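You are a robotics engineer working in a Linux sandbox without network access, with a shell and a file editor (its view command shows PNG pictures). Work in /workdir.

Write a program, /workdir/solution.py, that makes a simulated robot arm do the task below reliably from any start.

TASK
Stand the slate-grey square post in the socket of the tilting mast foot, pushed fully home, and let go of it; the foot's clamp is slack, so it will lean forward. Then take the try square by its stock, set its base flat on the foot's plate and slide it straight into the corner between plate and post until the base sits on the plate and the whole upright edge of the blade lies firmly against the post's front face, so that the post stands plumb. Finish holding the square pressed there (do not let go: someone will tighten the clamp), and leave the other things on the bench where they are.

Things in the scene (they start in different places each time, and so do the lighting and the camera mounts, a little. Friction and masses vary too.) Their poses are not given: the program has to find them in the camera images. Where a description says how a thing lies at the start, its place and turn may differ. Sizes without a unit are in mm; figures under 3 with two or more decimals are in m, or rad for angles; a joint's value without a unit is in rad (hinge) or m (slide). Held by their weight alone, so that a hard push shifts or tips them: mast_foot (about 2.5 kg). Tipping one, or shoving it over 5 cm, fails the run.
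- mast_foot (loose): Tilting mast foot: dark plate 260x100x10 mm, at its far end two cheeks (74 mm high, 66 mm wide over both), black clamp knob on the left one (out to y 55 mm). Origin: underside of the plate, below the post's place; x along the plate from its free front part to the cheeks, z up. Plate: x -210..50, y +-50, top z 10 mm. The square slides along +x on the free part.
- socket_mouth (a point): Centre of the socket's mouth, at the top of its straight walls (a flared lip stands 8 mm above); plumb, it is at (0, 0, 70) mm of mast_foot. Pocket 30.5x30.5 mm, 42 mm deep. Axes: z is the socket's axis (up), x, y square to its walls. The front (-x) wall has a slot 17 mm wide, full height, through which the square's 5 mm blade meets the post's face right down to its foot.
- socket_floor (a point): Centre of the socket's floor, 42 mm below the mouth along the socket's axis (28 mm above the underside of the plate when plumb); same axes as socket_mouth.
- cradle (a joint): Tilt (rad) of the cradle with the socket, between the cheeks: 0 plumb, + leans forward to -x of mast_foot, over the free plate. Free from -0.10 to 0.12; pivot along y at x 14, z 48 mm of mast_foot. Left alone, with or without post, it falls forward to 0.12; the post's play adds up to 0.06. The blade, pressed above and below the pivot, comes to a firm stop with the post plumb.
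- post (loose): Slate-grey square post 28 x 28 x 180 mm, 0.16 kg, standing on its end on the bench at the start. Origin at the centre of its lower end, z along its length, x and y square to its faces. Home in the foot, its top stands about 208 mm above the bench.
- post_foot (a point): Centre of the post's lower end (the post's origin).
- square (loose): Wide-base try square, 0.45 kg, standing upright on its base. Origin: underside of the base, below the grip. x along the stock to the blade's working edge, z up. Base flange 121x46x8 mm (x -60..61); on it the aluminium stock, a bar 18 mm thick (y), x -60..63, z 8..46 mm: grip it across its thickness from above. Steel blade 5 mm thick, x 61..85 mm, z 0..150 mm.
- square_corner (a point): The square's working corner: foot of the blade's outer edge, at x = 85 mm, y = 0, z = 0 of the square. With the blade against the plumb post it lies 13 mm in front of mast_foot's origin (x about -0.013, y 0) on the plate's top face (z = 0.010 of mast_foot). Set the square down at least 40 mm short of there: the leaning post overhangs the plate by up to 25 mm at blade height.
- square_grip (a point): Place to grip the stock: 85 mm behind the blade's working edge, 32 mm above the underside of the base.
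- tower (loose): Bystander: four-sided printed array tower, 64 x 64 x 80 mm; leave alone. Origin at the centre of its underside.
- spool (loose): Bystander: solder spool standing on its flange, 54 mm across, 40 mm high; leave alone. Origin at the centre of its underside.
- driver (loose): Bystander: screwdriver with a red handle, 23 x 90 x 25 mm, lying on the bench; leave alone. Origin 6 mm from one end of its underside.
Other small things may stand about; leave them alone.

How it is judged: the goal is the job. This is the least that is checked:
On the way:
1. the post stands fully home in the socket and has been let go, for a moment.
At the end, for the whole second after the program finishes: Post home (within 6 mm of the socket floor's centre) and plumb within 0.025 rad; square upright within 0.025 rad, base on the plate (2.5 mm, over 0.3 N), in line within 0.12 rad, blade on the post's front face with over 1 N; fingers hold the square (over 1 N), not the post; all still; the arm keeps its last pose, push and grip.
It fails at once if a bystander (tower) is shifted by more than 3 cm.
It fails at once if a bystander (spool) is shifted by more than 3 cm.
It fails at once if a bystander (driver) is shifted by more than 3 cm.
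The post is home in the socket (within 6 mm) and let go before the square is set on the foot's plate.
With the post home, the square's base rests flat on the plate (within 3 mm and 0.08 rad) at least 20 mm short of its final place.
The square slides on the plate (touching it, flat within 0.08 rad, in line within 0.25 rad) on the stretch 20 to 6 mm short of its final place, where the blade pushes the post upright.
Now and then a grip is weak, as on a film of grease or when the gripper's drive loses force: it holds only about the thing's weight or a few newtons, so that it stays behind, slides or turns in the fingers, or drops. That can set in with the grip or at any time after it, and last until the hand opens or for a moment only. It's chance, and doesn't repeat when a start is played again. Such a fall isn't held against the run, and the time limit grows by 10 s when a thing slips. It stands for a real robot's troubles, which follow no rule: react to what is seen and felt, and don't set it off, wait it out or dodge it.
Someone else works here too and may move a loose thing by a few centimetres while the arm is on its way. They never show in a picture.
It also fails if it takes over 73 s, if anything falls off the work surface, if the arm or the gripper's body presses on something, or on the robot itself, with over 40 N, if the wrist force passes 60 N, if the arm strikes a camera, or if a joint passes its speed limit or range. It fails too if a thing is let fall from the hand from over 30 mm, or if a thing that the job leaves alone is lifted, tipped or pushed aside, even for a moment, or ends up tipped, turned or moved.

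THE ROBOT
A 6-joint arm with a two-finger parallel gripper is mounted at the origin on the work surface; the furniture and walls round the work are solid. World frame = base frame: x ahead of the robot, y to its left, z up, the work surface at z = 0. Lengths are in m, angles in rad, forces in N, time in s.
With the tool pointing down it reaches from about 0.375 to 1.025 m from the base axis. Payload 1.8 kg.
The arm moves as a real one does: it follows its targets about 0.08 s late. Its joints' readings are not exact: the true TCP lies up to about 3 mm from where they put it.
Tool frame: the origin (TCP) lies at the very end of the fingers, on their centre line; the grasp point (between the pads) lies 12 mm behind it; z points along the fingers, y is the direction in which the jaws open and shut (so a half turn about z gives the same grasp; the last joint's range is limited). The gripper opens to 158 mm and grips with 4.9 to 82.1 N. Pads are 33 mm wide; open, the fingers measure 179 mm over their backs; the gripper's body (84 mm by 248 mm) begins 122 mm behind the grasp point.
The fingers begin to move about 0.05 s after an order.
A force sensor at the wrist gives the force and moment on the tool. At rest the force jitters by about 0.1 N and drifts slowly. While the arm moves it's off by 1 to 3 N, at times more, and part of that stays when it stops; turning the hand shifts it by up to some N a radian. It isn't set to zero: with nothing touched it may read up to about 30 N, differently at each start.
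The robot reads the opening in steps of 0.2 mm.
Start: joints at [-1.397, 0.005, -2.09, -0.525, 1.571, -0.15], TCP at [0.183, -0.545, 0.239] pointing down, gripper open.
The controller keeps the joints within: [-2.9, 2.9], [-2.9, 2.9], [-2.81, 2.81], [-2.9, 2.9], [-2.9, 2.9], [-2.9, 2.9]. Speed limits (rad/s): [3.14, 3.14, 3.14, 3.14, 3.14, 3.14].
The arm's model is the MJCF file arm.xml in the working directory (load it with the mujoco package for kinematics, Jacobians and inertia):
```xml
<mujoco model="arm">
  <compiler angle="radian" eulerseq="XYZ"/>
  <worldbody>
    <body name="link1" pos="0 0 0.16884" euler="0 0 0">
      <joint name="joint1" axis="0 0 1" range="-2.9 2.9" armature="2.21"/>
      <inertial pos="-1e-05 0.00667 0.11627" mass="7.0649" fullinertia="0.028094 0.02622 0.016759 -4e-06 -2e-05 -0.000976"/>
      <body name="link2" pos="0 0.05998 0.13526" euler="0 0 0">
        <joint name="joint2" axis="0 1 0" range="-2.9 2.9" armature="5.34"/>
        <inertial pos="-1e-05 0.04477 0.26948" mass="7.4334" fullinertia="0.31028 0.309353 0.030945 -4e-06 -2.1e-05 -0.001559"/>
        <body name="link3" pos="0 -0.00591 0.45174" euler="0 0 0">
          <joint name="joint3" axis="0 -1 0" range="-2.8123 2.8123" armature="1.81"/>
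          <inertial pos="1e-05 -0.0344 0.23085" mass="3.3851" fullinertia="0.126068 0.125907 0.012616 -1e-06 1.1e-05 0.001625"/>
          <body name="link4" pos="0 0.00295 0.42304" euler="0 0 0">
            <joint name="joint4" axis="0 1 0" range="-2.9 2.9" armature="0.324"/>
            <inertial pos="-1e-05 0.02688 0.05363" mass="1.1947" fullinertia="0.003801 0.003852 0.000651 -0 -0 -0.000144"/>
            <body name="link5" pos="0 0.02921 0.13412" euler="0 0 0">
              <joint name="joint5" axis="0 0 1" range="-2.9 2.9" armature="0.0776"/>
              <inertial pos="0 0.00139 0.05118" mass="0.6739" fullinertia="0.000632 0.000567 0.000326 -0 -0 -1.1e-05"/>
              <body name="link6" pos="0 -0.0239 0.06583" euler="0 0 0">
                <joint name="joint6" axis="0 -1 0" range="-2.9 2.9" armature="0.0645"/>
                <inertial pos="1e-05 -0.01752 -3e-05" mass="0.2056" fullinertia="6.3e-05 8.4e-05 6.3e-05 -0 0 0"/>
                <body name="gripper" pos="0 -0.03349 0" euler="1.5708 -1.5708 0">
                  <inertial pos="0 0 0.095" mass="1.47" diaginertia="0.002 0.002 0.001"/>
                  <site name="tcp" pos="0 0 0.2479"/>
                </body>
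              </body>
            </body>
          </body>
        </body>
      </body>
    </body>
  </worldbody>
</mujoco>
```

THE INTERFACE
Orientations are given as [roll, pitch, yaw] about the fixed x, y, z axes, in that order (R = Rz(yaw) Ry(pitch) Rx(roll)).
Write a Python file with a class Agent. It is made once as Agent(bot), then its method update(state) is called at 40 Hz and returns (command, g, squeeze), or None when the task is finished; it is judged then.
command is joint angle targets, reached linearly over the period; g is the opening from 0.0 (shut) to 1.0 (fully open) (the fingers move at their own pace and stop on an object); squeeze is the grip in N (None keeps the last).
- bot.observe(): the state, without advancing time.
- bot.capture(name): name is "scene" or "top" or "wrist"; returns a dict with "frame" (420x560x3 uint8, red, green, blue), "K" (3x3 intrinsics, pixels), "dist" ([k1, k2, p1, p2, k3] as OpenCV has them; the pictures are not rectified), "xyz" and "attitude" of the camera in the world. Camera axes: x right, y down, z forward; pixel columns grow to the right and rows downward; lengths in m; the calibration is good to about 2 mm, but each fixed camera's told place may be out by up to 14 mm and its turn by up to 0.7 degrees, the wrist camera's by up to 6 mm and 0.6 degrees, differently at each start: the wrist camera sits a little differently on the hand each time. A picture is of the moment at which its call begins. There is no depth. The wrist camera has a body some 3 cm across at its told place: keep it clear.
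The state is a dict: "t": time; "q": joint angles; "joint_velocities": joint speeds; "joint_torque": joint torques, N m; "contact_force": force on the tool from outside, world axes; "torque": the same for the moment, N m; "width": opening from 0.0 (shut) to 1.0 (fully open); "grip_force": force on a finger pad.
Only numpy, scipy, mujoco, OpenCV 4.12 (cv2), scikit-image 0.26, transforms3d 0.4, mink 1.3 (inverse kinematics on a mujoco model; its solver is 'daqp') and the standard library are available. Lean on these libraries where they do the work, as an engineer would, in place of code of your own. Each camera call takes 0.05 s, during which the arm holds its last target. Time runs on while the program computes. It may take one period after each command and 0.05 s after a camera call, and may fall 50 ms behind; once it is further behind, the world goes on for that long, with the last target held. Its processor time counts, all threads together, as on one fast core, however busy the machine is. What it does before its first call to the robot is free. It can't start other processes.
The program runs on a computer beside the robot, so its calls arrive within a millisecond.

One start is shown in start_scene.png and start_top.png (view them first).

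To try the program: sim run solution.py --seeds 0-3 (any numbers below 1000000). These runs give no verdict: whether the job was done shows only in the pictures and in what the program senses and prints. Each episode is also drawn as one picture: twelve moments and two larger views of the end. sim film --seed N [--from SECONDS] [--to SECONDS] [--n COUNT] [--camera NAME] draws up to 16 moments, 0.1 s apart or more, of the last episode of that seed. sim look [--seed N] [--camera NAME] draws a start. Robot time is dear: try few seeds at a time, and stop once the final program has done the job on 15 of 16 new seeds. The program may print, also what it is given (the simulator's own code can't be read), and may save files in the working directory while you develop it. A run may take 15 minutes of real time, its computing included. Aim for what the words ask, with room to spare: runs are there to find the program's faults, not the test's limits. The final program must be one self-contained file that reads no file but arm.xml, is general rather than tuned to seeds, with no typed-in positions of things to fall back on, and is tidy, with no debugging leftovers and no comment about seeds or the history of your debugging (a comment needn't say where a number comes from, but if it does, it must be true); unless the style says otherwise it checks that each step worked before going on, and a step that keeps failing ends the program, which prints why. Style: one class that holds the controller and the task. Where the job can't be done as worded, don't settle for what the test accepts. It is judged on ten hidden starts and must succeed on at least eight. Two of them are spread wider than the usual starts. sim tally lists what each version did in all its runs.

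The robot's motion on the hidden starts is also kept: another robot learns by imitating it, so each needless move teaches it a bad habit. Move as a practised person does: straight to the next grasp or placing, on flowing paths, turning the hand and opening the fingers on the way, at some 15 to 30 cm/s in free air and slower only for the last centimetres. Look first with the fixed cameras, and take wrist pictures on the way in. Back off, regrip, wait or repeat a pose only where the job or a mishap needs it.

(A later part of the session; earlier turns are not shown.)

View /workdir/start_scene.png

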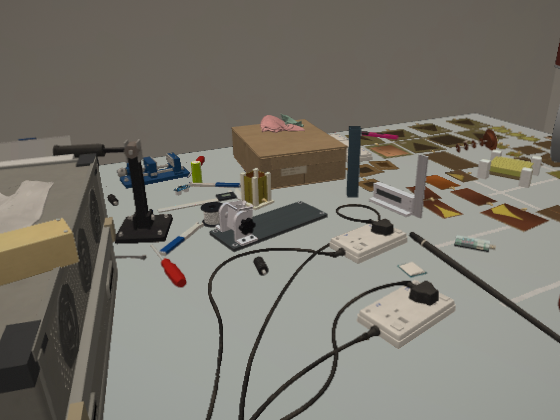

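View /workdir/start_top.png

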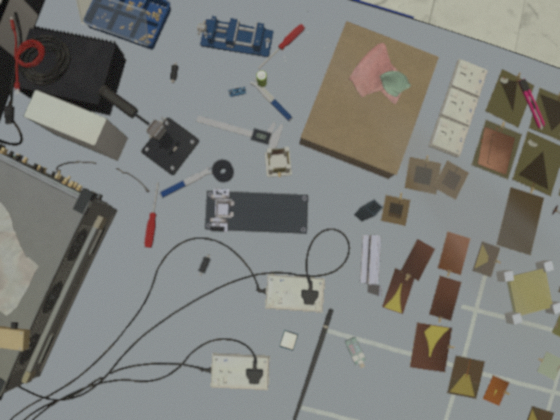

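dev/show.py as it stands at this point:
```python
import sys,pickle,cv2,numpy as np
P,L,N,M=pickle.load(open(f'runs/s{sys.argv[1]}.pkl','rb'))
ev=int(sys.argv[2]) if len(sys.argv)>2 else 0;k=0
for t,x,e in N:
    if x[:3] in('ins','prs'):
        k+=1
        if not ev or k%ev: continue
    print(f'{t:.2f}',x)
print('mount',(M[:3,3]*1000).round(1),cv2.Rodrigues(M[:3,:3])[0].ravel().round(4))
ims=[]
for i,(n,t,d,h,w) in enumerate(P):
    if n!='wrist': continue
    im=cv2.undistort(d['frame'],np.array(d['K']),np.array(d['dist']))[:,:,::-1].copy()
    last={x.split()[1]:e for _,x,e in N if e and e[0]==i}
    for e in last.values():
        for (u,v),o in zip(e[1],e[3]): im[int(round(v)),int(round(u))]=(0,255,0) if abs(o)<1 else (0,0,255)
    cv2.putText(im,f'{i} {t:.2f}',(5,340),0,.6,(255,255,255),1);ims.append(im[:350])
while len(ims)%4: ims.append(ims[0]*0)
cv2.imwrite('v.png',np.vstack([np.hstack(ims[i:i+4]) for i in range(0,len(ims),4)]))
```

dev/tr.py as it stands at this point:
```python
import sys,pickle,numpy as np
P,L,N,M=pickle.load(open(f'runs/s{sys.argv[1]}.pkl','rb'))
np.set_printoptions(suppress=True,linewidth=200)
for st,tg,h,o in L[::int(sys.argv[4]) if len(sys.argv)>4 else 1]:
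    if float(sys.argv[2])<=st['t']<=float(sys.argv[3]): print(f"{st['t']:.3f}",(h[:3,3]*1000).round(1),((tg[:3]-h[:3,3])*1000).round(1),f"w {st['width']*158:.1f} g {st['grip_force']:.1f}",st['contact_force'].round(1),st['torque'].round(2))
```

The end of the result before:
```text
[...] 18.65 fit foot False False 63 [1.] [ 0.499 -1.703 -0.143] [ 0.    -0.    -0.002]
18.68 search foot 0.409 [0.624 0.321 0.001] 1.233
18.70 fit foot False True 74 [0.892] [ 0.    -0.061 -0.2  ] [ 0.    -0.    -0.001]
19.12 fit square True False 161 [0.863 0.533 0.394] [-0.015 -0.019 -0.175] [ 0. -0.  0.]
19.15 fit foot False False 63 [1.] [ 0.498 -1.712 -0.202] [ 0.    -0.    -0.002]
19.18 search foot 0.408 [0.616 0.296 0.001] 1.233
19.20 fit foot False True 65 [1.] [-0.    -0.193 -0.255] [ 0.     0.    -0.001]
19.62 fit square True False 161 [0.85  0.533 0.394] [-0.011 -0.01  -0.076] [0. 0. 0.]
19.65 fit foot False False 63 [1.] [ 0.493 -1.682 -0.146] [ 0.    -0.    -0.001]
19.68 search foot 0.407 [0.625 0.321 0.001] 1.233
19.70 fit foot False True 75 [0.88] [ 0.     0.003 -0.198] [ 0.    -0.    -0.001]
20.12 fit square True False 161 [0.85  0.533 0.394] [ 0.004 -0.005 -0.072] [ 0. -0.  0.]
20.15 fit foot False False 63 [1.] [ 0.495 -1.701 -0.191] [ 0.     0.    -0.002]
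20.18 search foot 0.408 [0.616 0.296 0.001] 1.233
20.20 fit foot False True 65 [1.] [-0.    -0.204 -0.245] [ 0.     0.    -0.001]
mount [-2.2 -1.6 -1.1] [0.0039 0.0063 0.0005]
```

View /workdir/v.png

```bash
cd /workdir; cp v.png v0.png; python dev/show.py 1 6; cp v.png v1.png; cp v0.png v.png; python dev/tr.py 1 9.7 12 2; python dev/tr.py 1 21 25 3
```

View /workdir/pics/film_9_1.png

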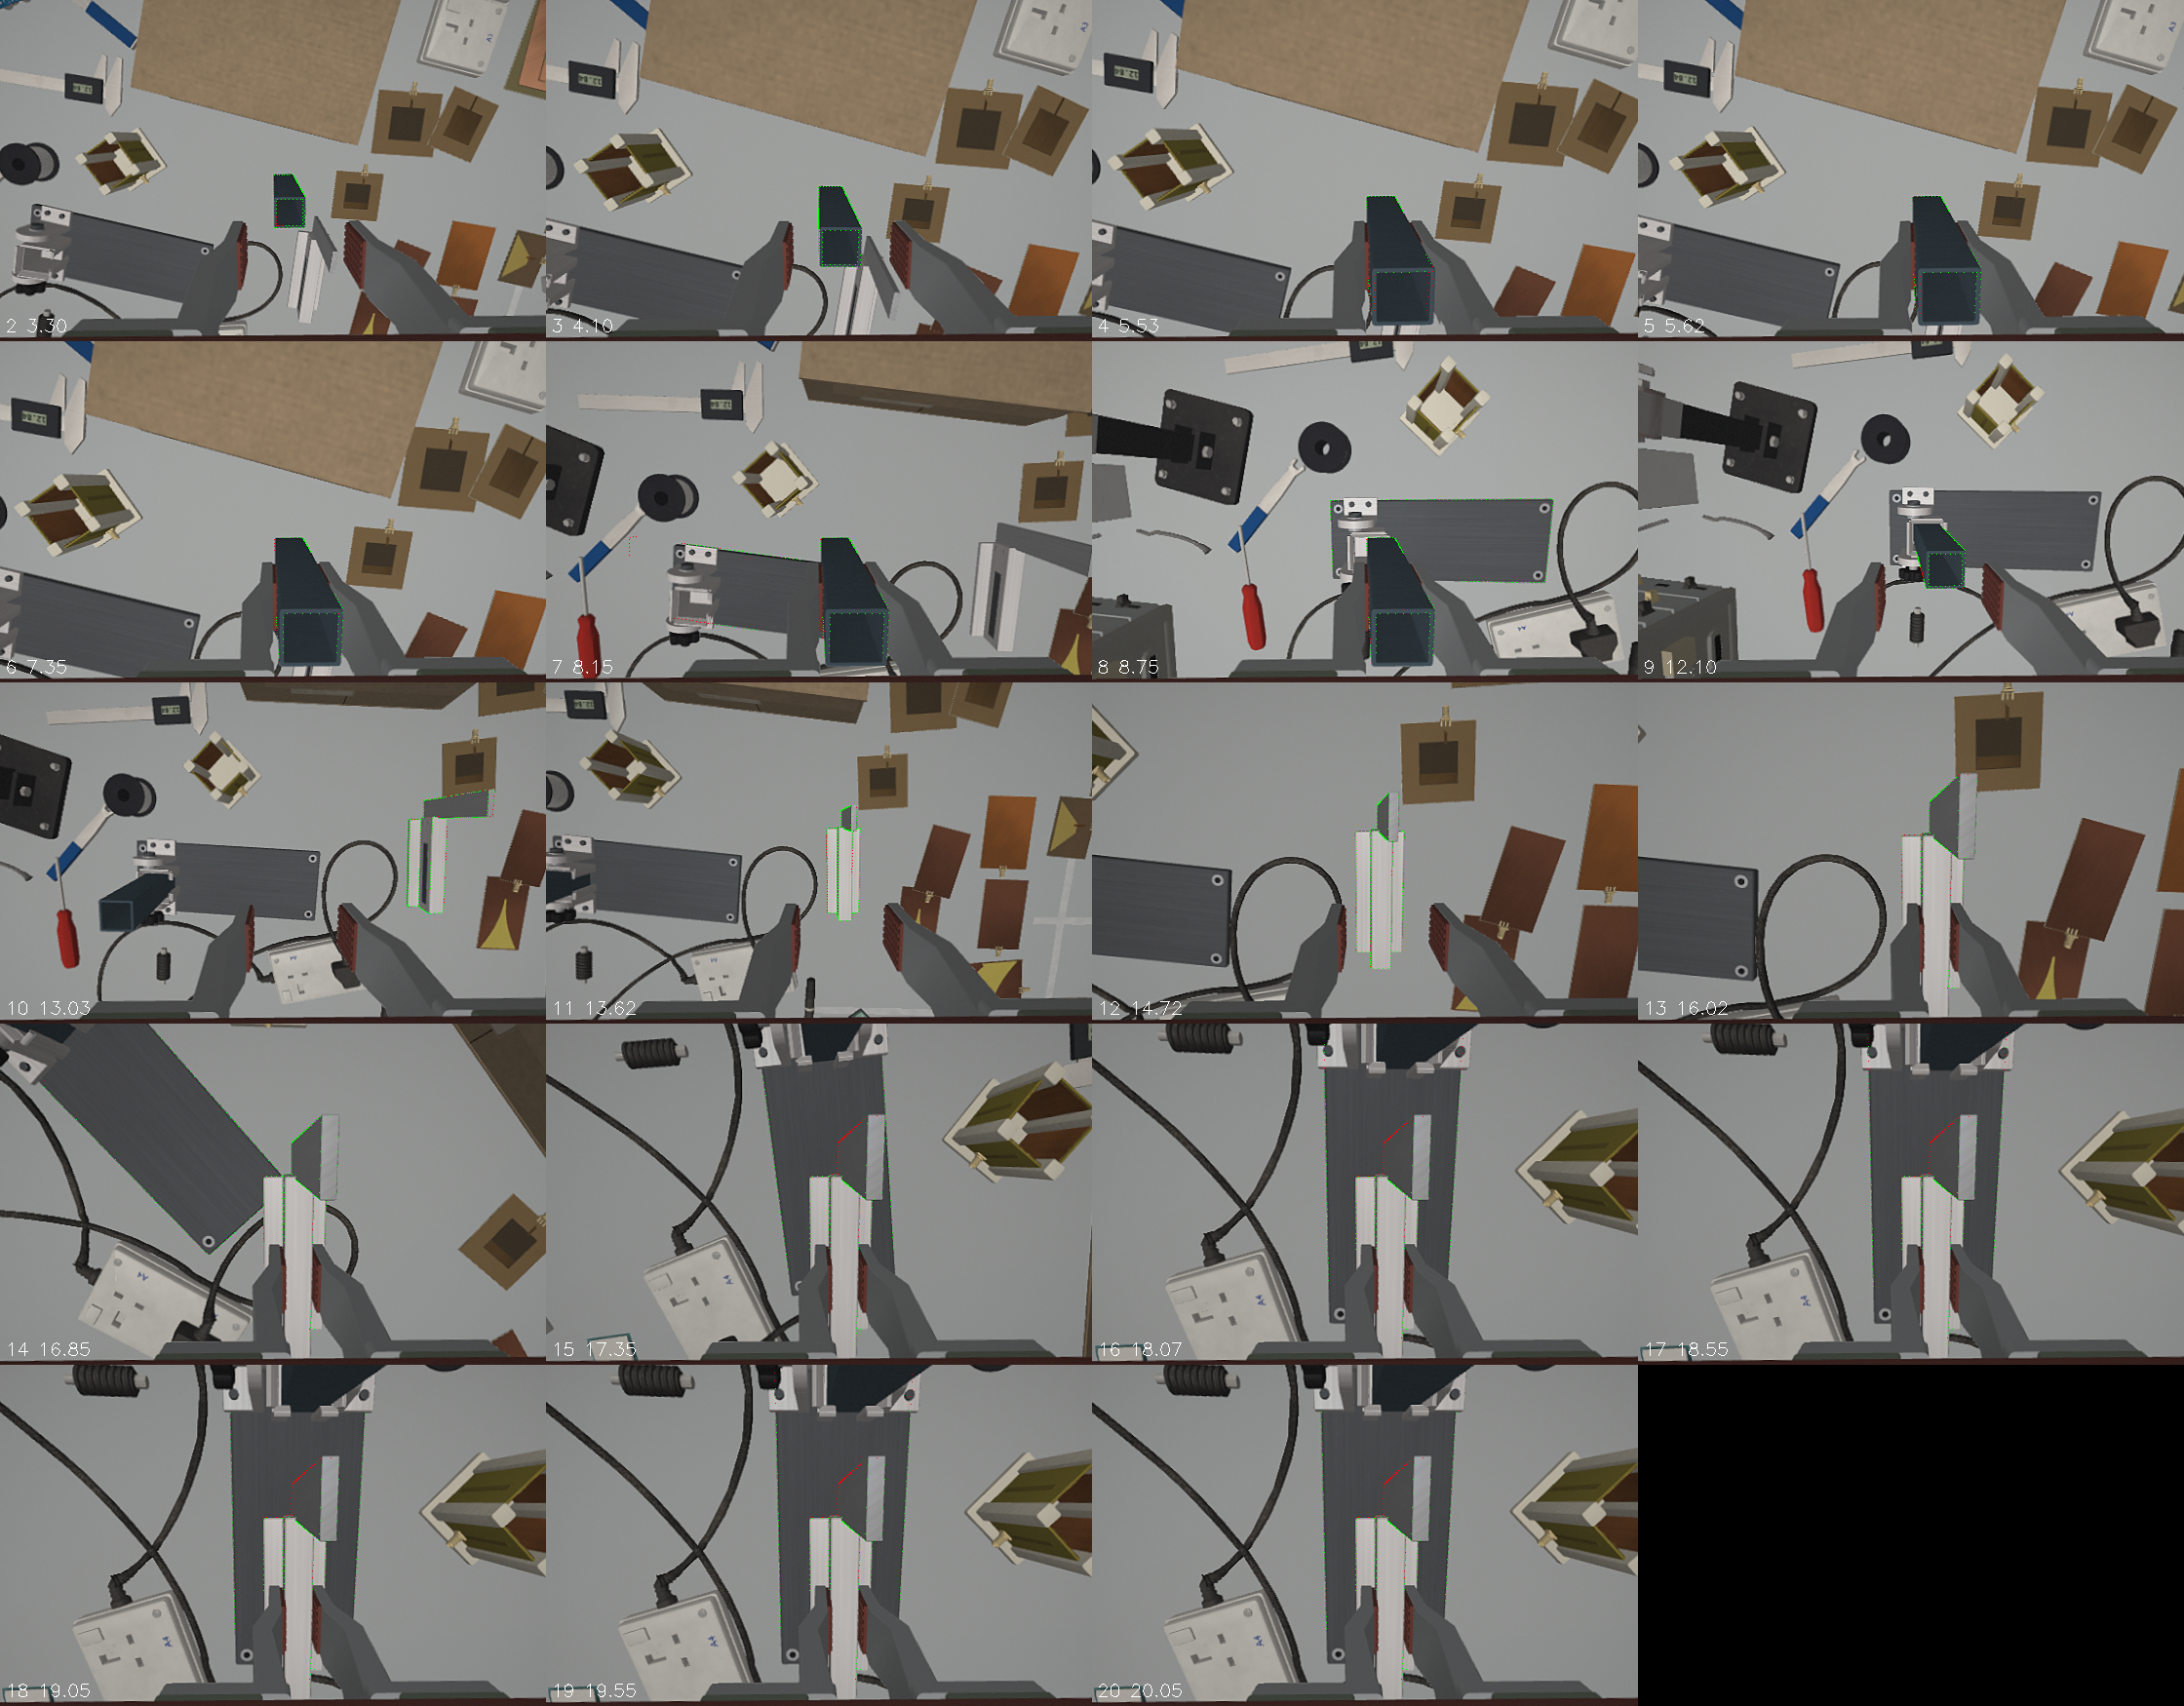

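```text
0.35 find post 1.585 [ 0.666 -0.024] [ 0.661 -0.022] -2.062 -1.963
1.48 find square 0.956 [ 0.512 -0.058] [ 0.51  -0.056] 2.487 2.487
2.60 find foot 1.347 [0.622 0.332] [0.619 0.345] 1.374 1.374
3.48 search post 0.847 [ 0.669 -0.03   0.   ] -1.963
3.50 fit post True True 164 [0.933 0.967 0.99 ] [-0.08  -0.413 -0.365] [-0.001 -0.     0.031]
4.38 fit post True False 164 [0.967 1.    1.   ] [ 0.213 -0.139  0.096] [ 0.     0.    -0.005]
5.12 grip 0.028 39.701
5.80 fit post False False 110 [0.25  1.    0.577] [-0.281  0.097 -0.688] [-0.001 -0.006  0.001]
5.92 heldsearch 0.262 [[ 0.999 -0.    -0.035 -0.006]
 [ 0.     1.    -0.     0.   ]
 [ 0.035  0.     0.999 -0.028]
 [ 0.     0.     0.     1.   ]]
5.92 fit post True True 97 [0.542 1.    0.931] [ 4.124  0.091 17.111] [-0.002  0.015  0.001]
7.65 search post 0.685 [ 0.668 -0.033  0.   ] -0.398
7.67 fit post True True 142 [1. 1. 1.] [ 0.187  0.462 -0.331] [ 0.003 -0.001  0.034]
8.30 grip 0.028 39.921
8.95 fit post True False 106 [0.731 1.    0.908] [-0.014  0.479 -0.061] [-0.003  0.001  0.001]
9.95 fit post True False 106 [0.654 1.    0.908] [0.052 0.027 0.   ] [ 0. -0.  0.]
9.97 search foot 0.451 [0.622 0.33  0.   ] 1.364
10.12 heldsearch 0.598 [[ 1. -0. -0.  0.]
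 [-0.  1.  0.  0.]
 [-0. -0.  1.  0.]
 [ 0.  0.  0.  1.]]
10.12 fit post True True 107 [0.741 1.    0.908] [-0.239  0.317 -0.249] [0.004 0.004 0.001]
12.35 search post 0.741 [0.599 0.218 0.01 ] -0.219
12.38 fit post True True 148 [0.967 1.    1.   ] [-0.505  0.36  -0.241] [ 0.     0.004 -0.029]
12.95 grip 0.028 39.966
13.57 fit post True False 107 [0.654 1.    0.894] [0.182 0.595 0.074] [ 0.    -0.005  0.002]
14.40 fit post True False 107 [0.692 1.    0.909] [0.142 0.033 0.103] [ 0.    -0.001  0.   ]
14.43 search foot 0.662 [0.622 0.329 0.   ] 1.374
14.47 fit foot True True 109 [1. 1.] [0.081 0.037 0.17 ] [-0.     0.     0.002]
14.90 ins [ 3.469 -0.451 67.105] [-0.603  1.544 -0.057] [-0.121  0.128 -0.034] [-0.799 -2.629 -4.456]
15.05 ins [ 2.865 -1.049 64.563] [-0.08   1.095  0.214] [-0.144  0.042 -0.047] [-1.008 -1.356 -9.027]
15.20 ins [ 0.436  0.031 54.576] [ 0.118 -0.134 -1.084] [-0.29   0.077 -0.031] [ 0.102  0.191 -5.041]
15.35 ins [-0.275 -0.105 48.188] [ 0.418 -0.048 -0.087] [-0.292  0.056 -0.05 ] [-0.004  0.666 -3.087]
15.50 ins [-0.203 -0.671 43.869] [ 0.265  0.334 -0.182] [-0.244  0.055 -0.042] [-0.485  0.82  -3.672]
15.65 ins [-0.396 -1.205 38.124] [-0.445  0.525  0.306] [-0.227  0.163 -0.053] [-0.859  1.423 -5.962]
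15.80 ins [-0.873 -1.174 28.912] [ 0.184  1.403 -0.425] [ 0.096  0.021 -0.05 ] [-0.847  1.931 -5.611]
15.95 ins [-0.86  -1.214 19.93 ] [-0.044  1.396  0.504] [ 0.199  0.094 -0.043] [-0.922  1.99  -5.395]
16.10 ins [-0.846 -1.075 11.197] [0.042 0.889 0.173] [ 0.062 -0.019 -0.052] [-0.767  1.634 -4.21 ]
16.25 ins [-0.847  0.221  4.563] [-0.054  1.427 -0.651] [ 0.025  0.028 -0.061] [ 0.246  0.832 -0.314]
16.40 ins [-0.717 -0.613  3.546] [0.192 0.208 0.101] [-0.273  0.048 -0.065] [-0.376  0.86  -1.094]
16.55 ins [-0.488 -0.368  1.821] [-0.359  0.665 -0.172] [-0.241  0.067 -0.051] [-0.186  0.61  -1.192]
16.70 ins [-0.448 -0.291 -0.064] [-0.316  0.523  0.073] [-0.258  0.044 -0.054] [-0.128  0.545 -1.111]
16.85 ins [ 0.204 -1.449 -0.356] [-3.167 -1.386  6.777] [-0.564  0.966  0.025] [-1.141  0.282 -1.861]
17.88 fit post True True 117 [0.864 0.955 0.836] [-0.261  0.36  -1.403] [ 0.007 -0.     0.003]
17.88 home [-0.226  0.536 -1.416]
19.00 search square 0.685 [ 0.518 -0.072  0.   ] 2.531
19.02 fit square True True 274 [0.782 0.688 0.92 ] [ 1.418  0.489 -0.654] [0.    0.    0.008]
19.55 fit square True False 329 [0.863 0.386 0.977] [-1.078 -2.557 -0.524] [-0.001  0.001  0.003]
20.65 fit square True False 214 [0.5   0.857 1.   ] [-0.195 -0.22  -0.926] [-0.    -0.     0.002]
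21.40 grip 0.018 59.985
22.38 search square 0.492 [ 0.516 -0.069  0.   ] -0.598
22.38 fit square False True 257 [0.72  0.476 0.222] [-0.798  0.592 -6.984] [ 0.006  0.047 -0.001]
24.52 fit foot True False 102 [1. 1.] [1.012 0.345 0.171] [ 0.     0.    -0.002]
24.70 again 0.529 [[ 0.821  0.57   0.     0.515]
 [-0.57   0.821  0.    -0.07 ]
 [ 0.     0.     1.     0.   ]
 [ 0.     0.     0.     1.   ]]
24.70 fit square True True 311 [0.865 0.87  0.375] [ 0.44   0.167 -6.082] [ 0.015 -0.042  0.012]
25.62 fit square False False 289 [0.526 0.1   0.432] [ 1.738  2.575 -1.118] [ 0.006  0.017 -0.001]
25.65 search square 0.393 [ 0.517 -0.068 -0.006] -0.624
25.68 fit square False True 277 [0.612 0.261 0.536] [-0.642 -1.096 -5.096] [-0.032  0.032  0.032]
26.07 fit square False False 226 [0.597 0.826 0.219] [-0.063  1.408 -2.573] [ 0.008 -0.006 -0.003]
26.10 search square 0.439 [ 0.519 -0.068  0.   ] -0.595
26.12 fit square True True 191 [0.694 0.667 0.833] [-1.551 -1.604 -5.465] [-0.004 -0.028 -0.002]
26.48 fit square False False 290 [0.661 0.484 0.25 ] [-0.04   0.533 -0.539] [0.006 0.002 0.003]
26.50 search square 0.480 [ 0.519 -0.069 -0.005] -0.612
26.52 fit square True True 277 [0.801 0.636 0.548] [-2.7    0.226 -2.581] [0.01  0.021 0.017]
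27.65 fit square False False 275 [0.846 0.286 0.128] [ 0.36  -0.466 -0.95 ] [ 0.003  0.001 -0.004]
27.68 search square 0.559 [ 0.514 -0.066 -0.008] -0.594
27.70 fit square True True 276 [0.865 0.409 0.548] [ 1.875 -0.626 -2.905] [-0.001  0.048 -0.007]
28.15 fit square False False 271 [0.702 0.48  0.179] [ 2.467  0.349 -2.464] [0.005 0.002 0.001]
28.18 search square 0.547 [ 0.517 -0.069  0.   ] -0.601
28.20 fit square False True 283 [0.888 0.24  0.534] [-1.661  0.453 -8.112] [-0.     0.044  0.   ]
30.23 fit foot True False 103 [1. 1.] [ 0.211 -0.035  0.09 ] [ 0. -0. -0.]
30.45 again 0.589 [[-0.825 -0.564  0.     0.516]
 [ 0.564 -0.825  0.    -0.07 ]
 [ 0.     0.     1.     0.   ]
 [ 0.     0.     0.     1.   ]]
30.48 fit square True True 309 [0.939 0.783 1.   ] [-0.757 -0.043 -7.462] [-0.002  0.01   0.006]
31.40 fit square True False 268 [0.846 0.795 1.   ] [-1.002 -2.149 -0.472] [ 0.001 -0.002 -0.004]
32.52 fit square True False 245 [0.928 0.643 0.92 ] [-0.303  0.197 -1.609] [ 0.    -0.002 -0.001]
33.27 grip 0.018 60.001
33.85 fit square True False 109 [0.82  0.824 1.   ] [ 0.193 -0.091  0.071] [-0.001  0.001 -0.001]
34.62 fit square True False 109 [0.738 0.676 0.857] [-0.122 -0.088  0.268] [-0.001  0.001  0.   ]
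34.65 fit foot True False 30 [1. 1.] [ 1.268 -2.8    0.257] [-0.     0.     0.003]
mount [ 4.  -1.  -1.4] [ 0.0022 -0.001   0.0015]
9.700 [645.8 120.4 180.6] [-3.4 27.5  0.2] w 27.8 g 39.9 [ 1.3 -3.9 -3. ] [-0.1   0.02 -0.05]
9.750 [643.6 134.2 180.7] [-3.3 27.5  0.1] w 27.8 g 39.9 [ 0.7 -3.6 -3.1] [-0.12  0.04 -0.05]
9.800 [641.6 148.  181.3] [-3.3 27.5 -0.5] w 27.8 g 39.9 [ 0.7 -4.4 -2.4] [-0.12  0.06 -0.05]
9.850 [639.9 161.9 182.4] [-4.6 34.4 -1.6] w 27.8 g 39.9 [ 1.  -3.9 -2.8] [-0.12  0.   -0.05]
9.950 [634.8 191.8 183.5] [-2.5 25.3 -2.6] w 27.8 g 39.9 [ 1.2  0.3 -3.3] [ 0.28 -0.03 -0.03]
10.000 [631.5 203.2 182.4] [-2.2 33.9 -1.5] w 28.0 g 22.9 [-0.1 -3.3 -3.4] [-0.14  0.24 -0.03]
10.100 [626.4 232.1 180.7] [ 1.1 17.4  0.1] w 27.8 g 40.0 [ 2.5  1.  -4.3] [ 0.31 -0.   -0.04]
10.150 [623.9 244.3 181.1] [ 3.1  7.1 -0.2] w 27.8 g 40.0 [-2.3  1.3 -2.8] [0.49 0.48 0.  ]
10.200 [625.1 248.6 181.4] [ 0.8  1.7 -0.6] w 27.8 g 40.0 [ 2.  -1.8 -2.5] [ 0.05 -0.07 -0.05]
10.250 [624.9 250.9 181.4] [-1.7 -3.4 -0.5] w 27.8 g 40.0 [ 1.5 -3.  -3.4] [-0.15 -0.05 -0.05]
10.300 [624.4 250.9 181.3] [-5.5 -8.2 -0.3] w 27.8 g 40.0 [ 0.1 -2.2 -3.7] [ 0.11  0.24 -0.02]
10.350 [624.9 247.1 181.4] [-11.6 -10.3  -0.3] w 27.8 g 40.0 [ 3.7 -2.4 -3.3] [ 0.08 -0.27 -0.07]
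10.400 [622.3 240.7 181.7] [-14.9 -10.4  -0.5] w 27.8 g 40.0 [ 3.1 -5.3 -3.7] [-0.37 -0.19 -0.08]
10.450 [616.4 236.1 182. ] [-14.1 -11.3  -0.7] w 27.8 g 40.0 [ 1.3 -2.9 -2.1] [-0.02  0.02 -0.04]
10.500 [609.7 230.7 181.9] [-11.3 -10.1  -0.5] w 27.8 g 40.0 [ 0.3 -2.7 -3.9] [ 0.08  0.21 -0.01]
10.550 [604.6 224.1 181.9] [-8.3 -5.9 -0.8] w 27.8 g 40.0 [ 0.1 -5.3 -4.1] [-0.19  0.15 -0.04]
10.600 [600.7 219.7 182.2] [-5.1 -2.2 -1.9] w 27.8 g 40.0 [ 0.7 -5.4 -3.6] [-0.25  0.18 -0.05]
10.650 [598.3 218.5 182.3] [-2.8 -1.  -3.9] w 27.8 g 40.0 [-0.4 -3.8 -3.1] [-0.01  0.18 -0.04]
10.700 [597.4 217.9 181.6] [-1.9 -0.5 -6.4] w 27.8 g 40.0 [ 0.8 -3.5 -2.2] [ 0.05  0.03 -0.03]
10.750 [596.  217.  179.7] [-0.5  0.5 -9. ] w 27.8 g 40.0 [ 0.9 -3.7 -3.6] [ 0.    0.06 -0.06]
10.800 [595.5 216.8 177.4] [  0.    0.7 -12.3] w 27.8 g 40.0 [-0.7 -4.2 -2.7] [-0.14  0.18 -0.05]
10.850 [596.5 217.8 173.9] [ -1.   -0.3 -15.4] w 27.8 g 40.0 [ 0.6 -2.  -1.3] [ 0.15 -0.02 -0.03]
10.900 [596.9 217.6 168.1] [ -1.4  -0.1 -16.9] w 27.8 g 40.0 [ 1.1 -3.4 -1.3] [ 0.    0.01 -0.05]
10.950 [596.4 217.4 160.4] [ -0.9   0.1 -16.7] w 27.8 g 40.0 [ 1.4 -3.1 -2.1] [-0.01  0.   -0.04]
11.000 [595.4 217.3 152. ] [  0.1   0.1 -15.8] w 27.8 g 40.0 [ 0.4 -4.5 -3.5] [ 0.02  0.1  -0.04]
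11.050 [595.  217.3 143.9] [  0.5   0.2 -14.9] w 27.8 g 40.0 [-0.1 -3.5 -3.1] [ 0.02  0.07 -0.02]
11.100 [595.1 217.1 136.3] [  0.5   0.3 -14. ] w 27.8 g 40.0 [ 0.4 -3.9 -3.4] [-0.    0.02 -0.03]
11.150 [595.1 217.1 129. ] [  0.4   0.3 -12.4] w 27.8 g 40.0 [ 1.2 -3.8 -4.1] [ 0.01 -0.   -0.04]
11.200 [594.9 217.2 122.1] [ 0.7  0.3 -9.9] w 27.8 g 40.0 [ 0.6 -3.4 -3.7] [ 0.04  0.02 -0.05]
11.250 [594.6 217.1 116. ] [ 1.   0.4 -7.1] w 27.8 g 40.0 [ 1.  -3.4 -4.2] [ 0.01  0.05 -0.05]
11.300 [594.5 217.  111.4] [ 1.   0.5 -4.3] w 27.8 g 40.0 [ 0.4 -3.4 -4.6] [ 0.    0.03 -0.06]
11.350 [594.6 217.  108.3] [ 0.9  0.4 -2.2] w 27.8 g 40.0 [ 1.  -3.2 -4.7] [ 0.02  0.03 -0.04]
11.400 [594.9 217.2 106.6] [ 0.6  0.3 -1.7] w 27.8 g 40.0 [ 1.  -3.6 -4.4] [ 0.03  0.05 -0.04]
11.450 [595.5 217.3 106. ] [-0.   0.2 -2.2] w 27.8 g 40.0 [ 0.8 -4.  -3.7] [-0.01  0.05 -0.05]
11.500 [596.3 217.5 105.7] [-0.8 -0.  -2.9] w 27.8 g 40.0 [ 1.1 -3.6 -3.2] [ 0.03 -0.01 -0.05]
11.550 [596.6 217.5 105. ] [-1.1 -0.1 -3.2] w 27.8 g 40.0 [ 1.1 -3.6 -2.8] [ 0.02  0.01 -0.03]
11.600 [596.4 217.3 103.8] [-0.9  0.1 -3. ] w 27.8 g 40.0 [ 0.6 -3.6 -3.3] [-0.01  0.04 -0.05]
11.650 [596.1 217.3 102.5] [-0.6  0.2 -2.7] w 27.8 g 40.0 [ 0.7 -4.  -3.6] [ 0.02  0.03 -0.04]
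11.700 [596.2 217.3 101.6] [-0.7  0.1 -2.7] w 27.8 g 40.0 [ 1.3 -4.  -1.8] [ 0.04 -0.14 -0.06]
11.750 [597.1 217.6 101.5] [-1.6 -0.1 -3.2] w 27.8 g 40.0 [-0.9 -3.9  4.4] [-0.21  0.55 -0.07]
11.800 [598.  217.9 101.5] [-2.5 -0.4 -3.1] w 27.8 g 40.0 [-1.2 -4.2  6.3] [-0.32  0.7  -0.07]
11.850 [597.4 218.1 100.3] [-1.8 -0.7 -2. ] w 34.3 g 0.0 [ 1.2 -3.3 -0.5] [ 0.07 -0.07 -0.05]
11.900 [595.6 217.7  98.3] [-0.  -0.2 -0. ] w 46.4 g 0.0 [-0.1 -3.3 -2.4] [ 0.02  0.12 -0.04]
11.950 [595.2 217.6  97.9] [ 0.4 -0.2  0.4] w 59.8 g 0.0 [ 0.4 -3.8 -2.4] [ 0.02  0.07 -0.04]
12.000 [595.6 217.7  98.4] [-0.1 -0.2 -0.1] w 66.5 g 0.0 [ 1.3 -4.2 -1.8] [ 0.02  0.01 -0.04]
21.025 [518.7 -71.1  18.7] [ 0.3  1.1 -0.8] w 60.0 g 0.0 [ 1.1 -2.4 -2.7] [ 0.17 -0.02 -0.03]
21.100 [519.  -72.3  17.8] [0.  2.3 0.1] w 60.0 g 0.0 [ 0.5 -5.1 -2.3] [-0.11  0.04 -0.03]
21.175 [519.9 -71.6  18.5] [-0.9  1.6 -0.6] w 47.9 g 0.0 [ 1.3 -2.8 -1.7] [ 0.11 -0.03 -0.03]
21.250 [519.5 -72.   18.2] [-0.5  2.  -0.4] w 27.5 g 0.0 [ 0.9 -4.6 -2.2] [-0.05  0.02 -0.03]
21.325 [519.2 -71.4  18.1] [-0.2  1.4 -0.2] w 17.8 g 60.0 [ 1.3 -4.  -2.3] [-0.15 -0.01 -0.03]
21.400 [519.2 -71.3  18.1] [-0.2  1.3 -0.2] w 17.8 g 60.0 [ 1.4 -4.5 -1.6] [-0.18 -0.08 -0.04]
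21.475 [519.2 -71.1  18.1] [-0.2  1.1  0.7] w 17.8 g 60.0 [ 1.1 -4.6 -0.9] [-0.19 -0.01 -0.03]
21.550 [519.1 -71.   18.1] [-0.   0.9  1.6] w 18.0 g 24.3 [ 1.1 -4.4 -0.9] [-0.31 -0.01 -0.03]
21.625 [518.9 -70.4  18.2] [0.7 0.1 0.6] w 18.0 g 23.1 [ 0.6 -4.4 -4. ] [-0.14  0.01 -0.02]
21.700 [518.9 -70.2  18.2] [ 0.9 -0.3 -1.5] w 18.0 g 23.0 [-0.  -3.8 -2.3] [-0.05  0.27 -0.03]
21.775 [519.3 -70.4  17.9] [ 0.5 -0.1 -1.8] w 18.0 g 23.0 [-0.3 -3.8  0.7] [-0.13  0.43 -0.06]
21.850 [519.3 -70.4  16.8] [ 0.5 -0.1 -0.7] w 24.5 g 0.0 [ 1.  -4.4 -1.7] [-0.06  0.   -0.02]
21.925 [519.2 -69.9  16.6] [ 0.5 -0.6 -0.5] w 43.4 g 0.0 [ 0.4 -3.7 -2.2] [ 0.05  0.03 -0.03]
22.000 [519.6 -70.6  16.8] [ 0.1  0.1 -0.7] w 56.5 g 0.0 [ 0.6 -4.7 -1.5] [-0.07  0.01 -0.02]
22.075 [519.3 -70.   16.4] [ 0.5 -0.5 -0.2] w 59.2 g 0.0 [ 0.7 -3.3 -1.9] [ 0.07  0.04 -0.03]
22.150 [519.3 -70.3  16.3] [ 0.4 -0.2 -0.1] w 59.8 g 0.0 [ 0.8 -4.1 -1.7] [-0.02  0.01 -0.02]
22.225 [519.2 -70.   16. ] [ 0.6 -0.5  0.1] w 60.0 g 0.0 [ 0.9 -3.7 -1.8] [ 0.05  0.02 -0.04]
22.350 [519.1 -70.1  15.9] [ 0.6 -0.4  0.3] w 60.0 g 0.0 [ 0.9 -3.9 -1.4] [ 0.01  0.   -0.03]
22.425 [519.  -70.1  15.7] [ 0.8 -0.4  0.7] w 60.0 g 0.0 [ 0.7 -3.9 -2.1] [ 0.02  0.02 -0.02]
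22.500 [519.1 -70.1  15.8] [ 0.7 -0.4  2.9] w 60.0 g 0.0 [ 0.6 -3.7 -1.5] [ 0.04  0.   -0.04]
22.575 [518.9 -70.1  16. ] [ 0.8 -0.4  8.3] w 60.0 g 0.0 [ 1.1 -3.2 -2.8] [ 0.02 -0.02 -0.03]
22.650 [517.9 -69.9  19.5] [ 1.9 -0.6 14.2] w 60.0 g 0.0 [ 0.4 -4.4 -2.7] [-0.01  0.02 -0.02]
22.725 [517.  -69.5  27.6] [ 2.7 -1.  18.9] w 60.0 g 0.0 [ 0.9 -4.3 -2.8] [ 0.03  0.06 -0.03]
22.800 [517.3 -69.6  39.7] [ 2.4 -0.8 21.5] w 60.0 g 0.0 [ 0.2 -3.4 -2.5] [-0.01  0.02 -0.02]
22.875 [517.9 -69.7  54.5] [ 1.8 -0.8 21.7] w 60.0 g 0.0 [ 0.9 -3.4 -1.7] [ 0.03 -0.01 -0.04]
22.950 [518.3 -69.9  70. ] [ 1.3 -0.6 21.1] w 60.0 g 0.0 [ 1.4 -3.4 -0.6] [ 0.   -0.01 -0.03]
23.025 [518.4 -69.9  85.3] [ 1.3 -0.6 20.9] w 60.0 g 0.0 [ 0.9 -3.7 -1.9] [ 0.01  0.01 -0.03]
23.100 [518.2 -69.8 100.2] [ 1.4 -0.6 21. ] w 60.0 g 0.0 [ 0.1 -3.4 -3. ] [ 0.01  0.01 -0.02]
23.175 [518.1 -69.8 115.1] [ 1.5 -0.7 21.1] w 60.0 g 0.0 [ 1.7 -3.9 -1.9] [ 0.01  0.02 -0.02]
23.250 [518.  -69.7 130. ] [ 1.6 -0.7 21.2] w 60.0 g 0.0 [ 0.5 -3.9 -1.7] [ 0.01  0.02 -0.04]
23.325 [517.9 -69.7 144.8] [ 1.6 -0.7 21.3] w 60.0 g 0.0 [-0.2 -3.6 -1.7] [ 0.03  0.03 -0.03]
23.400 [517.8 -69.7 159.7] [ 1.7 -0.8 21.4] w 60.0 g 0.0 [ 0.5 -4.2 -1.7] [ 0.    0.03 -0.04]
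23.475 [517.8 -69.7 174.6] [ 1.7 -0.8 21.6] w 60.0 g 0.0 [ 1.1 -4.2 -2. ] [ 0.    0.02 -0.04]
23.550 [517.7 -69.7 189.4] [ 1.7 -0.8 20.8] w 60.0 g 0.0 [ 0.5 -3.8 -1.7] [ 0.02  0.02 -0.03]
23.625 [518.  -69.7 204.1] [ 1.4 -0.7 17.7] w 60.0 g 0.0 [ 0.5 -4.5 -1.2] [ 0.03  0.03 -0.03]
23.700 [518.6 -69.9 217.1] [ 0.1 -0.4 13.1] w 60.0 g 0.0 [ 1.  -3.4 -1.1] [ 0.   -0.01 -0.02]
23.775 [518.4 -69.9 226.6] [-2.1 -0.1  9.4] w 60.0 g 0.0 [ 1.4 -4.2 -0.5] [-0.   -0.04 -0.04]
23.850 [516.2 -69.2 232.6] [-4.4 -0.1  7.9] w 60.0 g 0.0 [ 1.4 -4.3 -1.3] [ 0.   -0.05 -0.04]
23.925 [512.  -68.  236.9] [-6.6 -0.4  8.4] w 60.0 g 0.0 [ 1.  -4.2 -2.6] [-0.    0.03 -0.04]
24.000 [507.9 -66.7 243.4] [-10.   -0.6   7.4] w 60.0 g 0.0 [ 2.  -2.6 -2.1] [ 0.01 -0.05 -0.05]
24.075 [502.2 -64.9 250.5] [-11.6  -1.4   5.7] w 60.0 g 0.0 [ 1.2 -3.1 -1. ] [ 0.07 -0.04 -0.04]
24.150 [494.5 -63.4 255.7] [-9.8 -1.9  4.8] w 60.0 g 0.0 [ 0.  -3.6 -1.2] [-0.01  0.06 -0.04]
24.225 [488.2 -62.1 260.7] [-7.4 -2.7  2.6] w 60.0 g 0.0 [-0.2 -3.1 -1.2] [ 0.06  0.1  -0.04]
24.300 [484.  -61.5 264.6] [-5.  -3.   0.1] w 60.0 g 0.0 [ 0.8 -4.  -0.9] [ 0.02  0.09 -0.03]
24.375 [481.7 -61.1 266.5] [-3.  -3.4 -1.5] w 60.0 g 0.0 [ 0.5 -3.4 -1.3] [ 0.03  0.08 -0.04]
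24.450 [480.5 -61.2 266.6] [-1.9 -3.2 -1.6] w 60.0 g 0.0 [ 0.6 -3.5 -1.2] [ 0.03  0.05 -0.05]
24.575 [479.3 -62.3 265.6] [-0.7 -2.1 -0.6] w 60.0 g 0.0 [ 0.6 -3.6 -2.1] [ 0.02  0.05 -0.04]
24.650 [479.2 -63.1 265.8] [-0.6 -1.3 -0.8] w 60.0 g 0.0 [ 0.9 -3.4 -1.8] [ 0.01 -0.   -0.06]
24.725 [478.9 -63.5 265.5] [-0.2 -0.9 -0.5] w 60.0 g 0.0 [ 1.  -3.2 -1.8] [ 0.01  0.03 -0.06]
24.800 [478.8 -64.  265.5] [ 0.4 -0.5 -1.2] w 60.0 g 0.0 [ 0.8 -3.5 -1.9] [ 0.    0.04 -0.05]
24.875 [478.8 -64.2 265.5] [ 2.2 -0.5 -3.2] w 60.0 g 0.0 [ 0.8 -3.7 -1.4] [-0.    0.02 -0.04]
24.950 [479.2 -64.1 264.1] [ 5.  -0.9 -5.3] w 60.0 g 0.0 [ 0.5 -2.8 -1.5] [ 0.06  0.07 -0.03]
```

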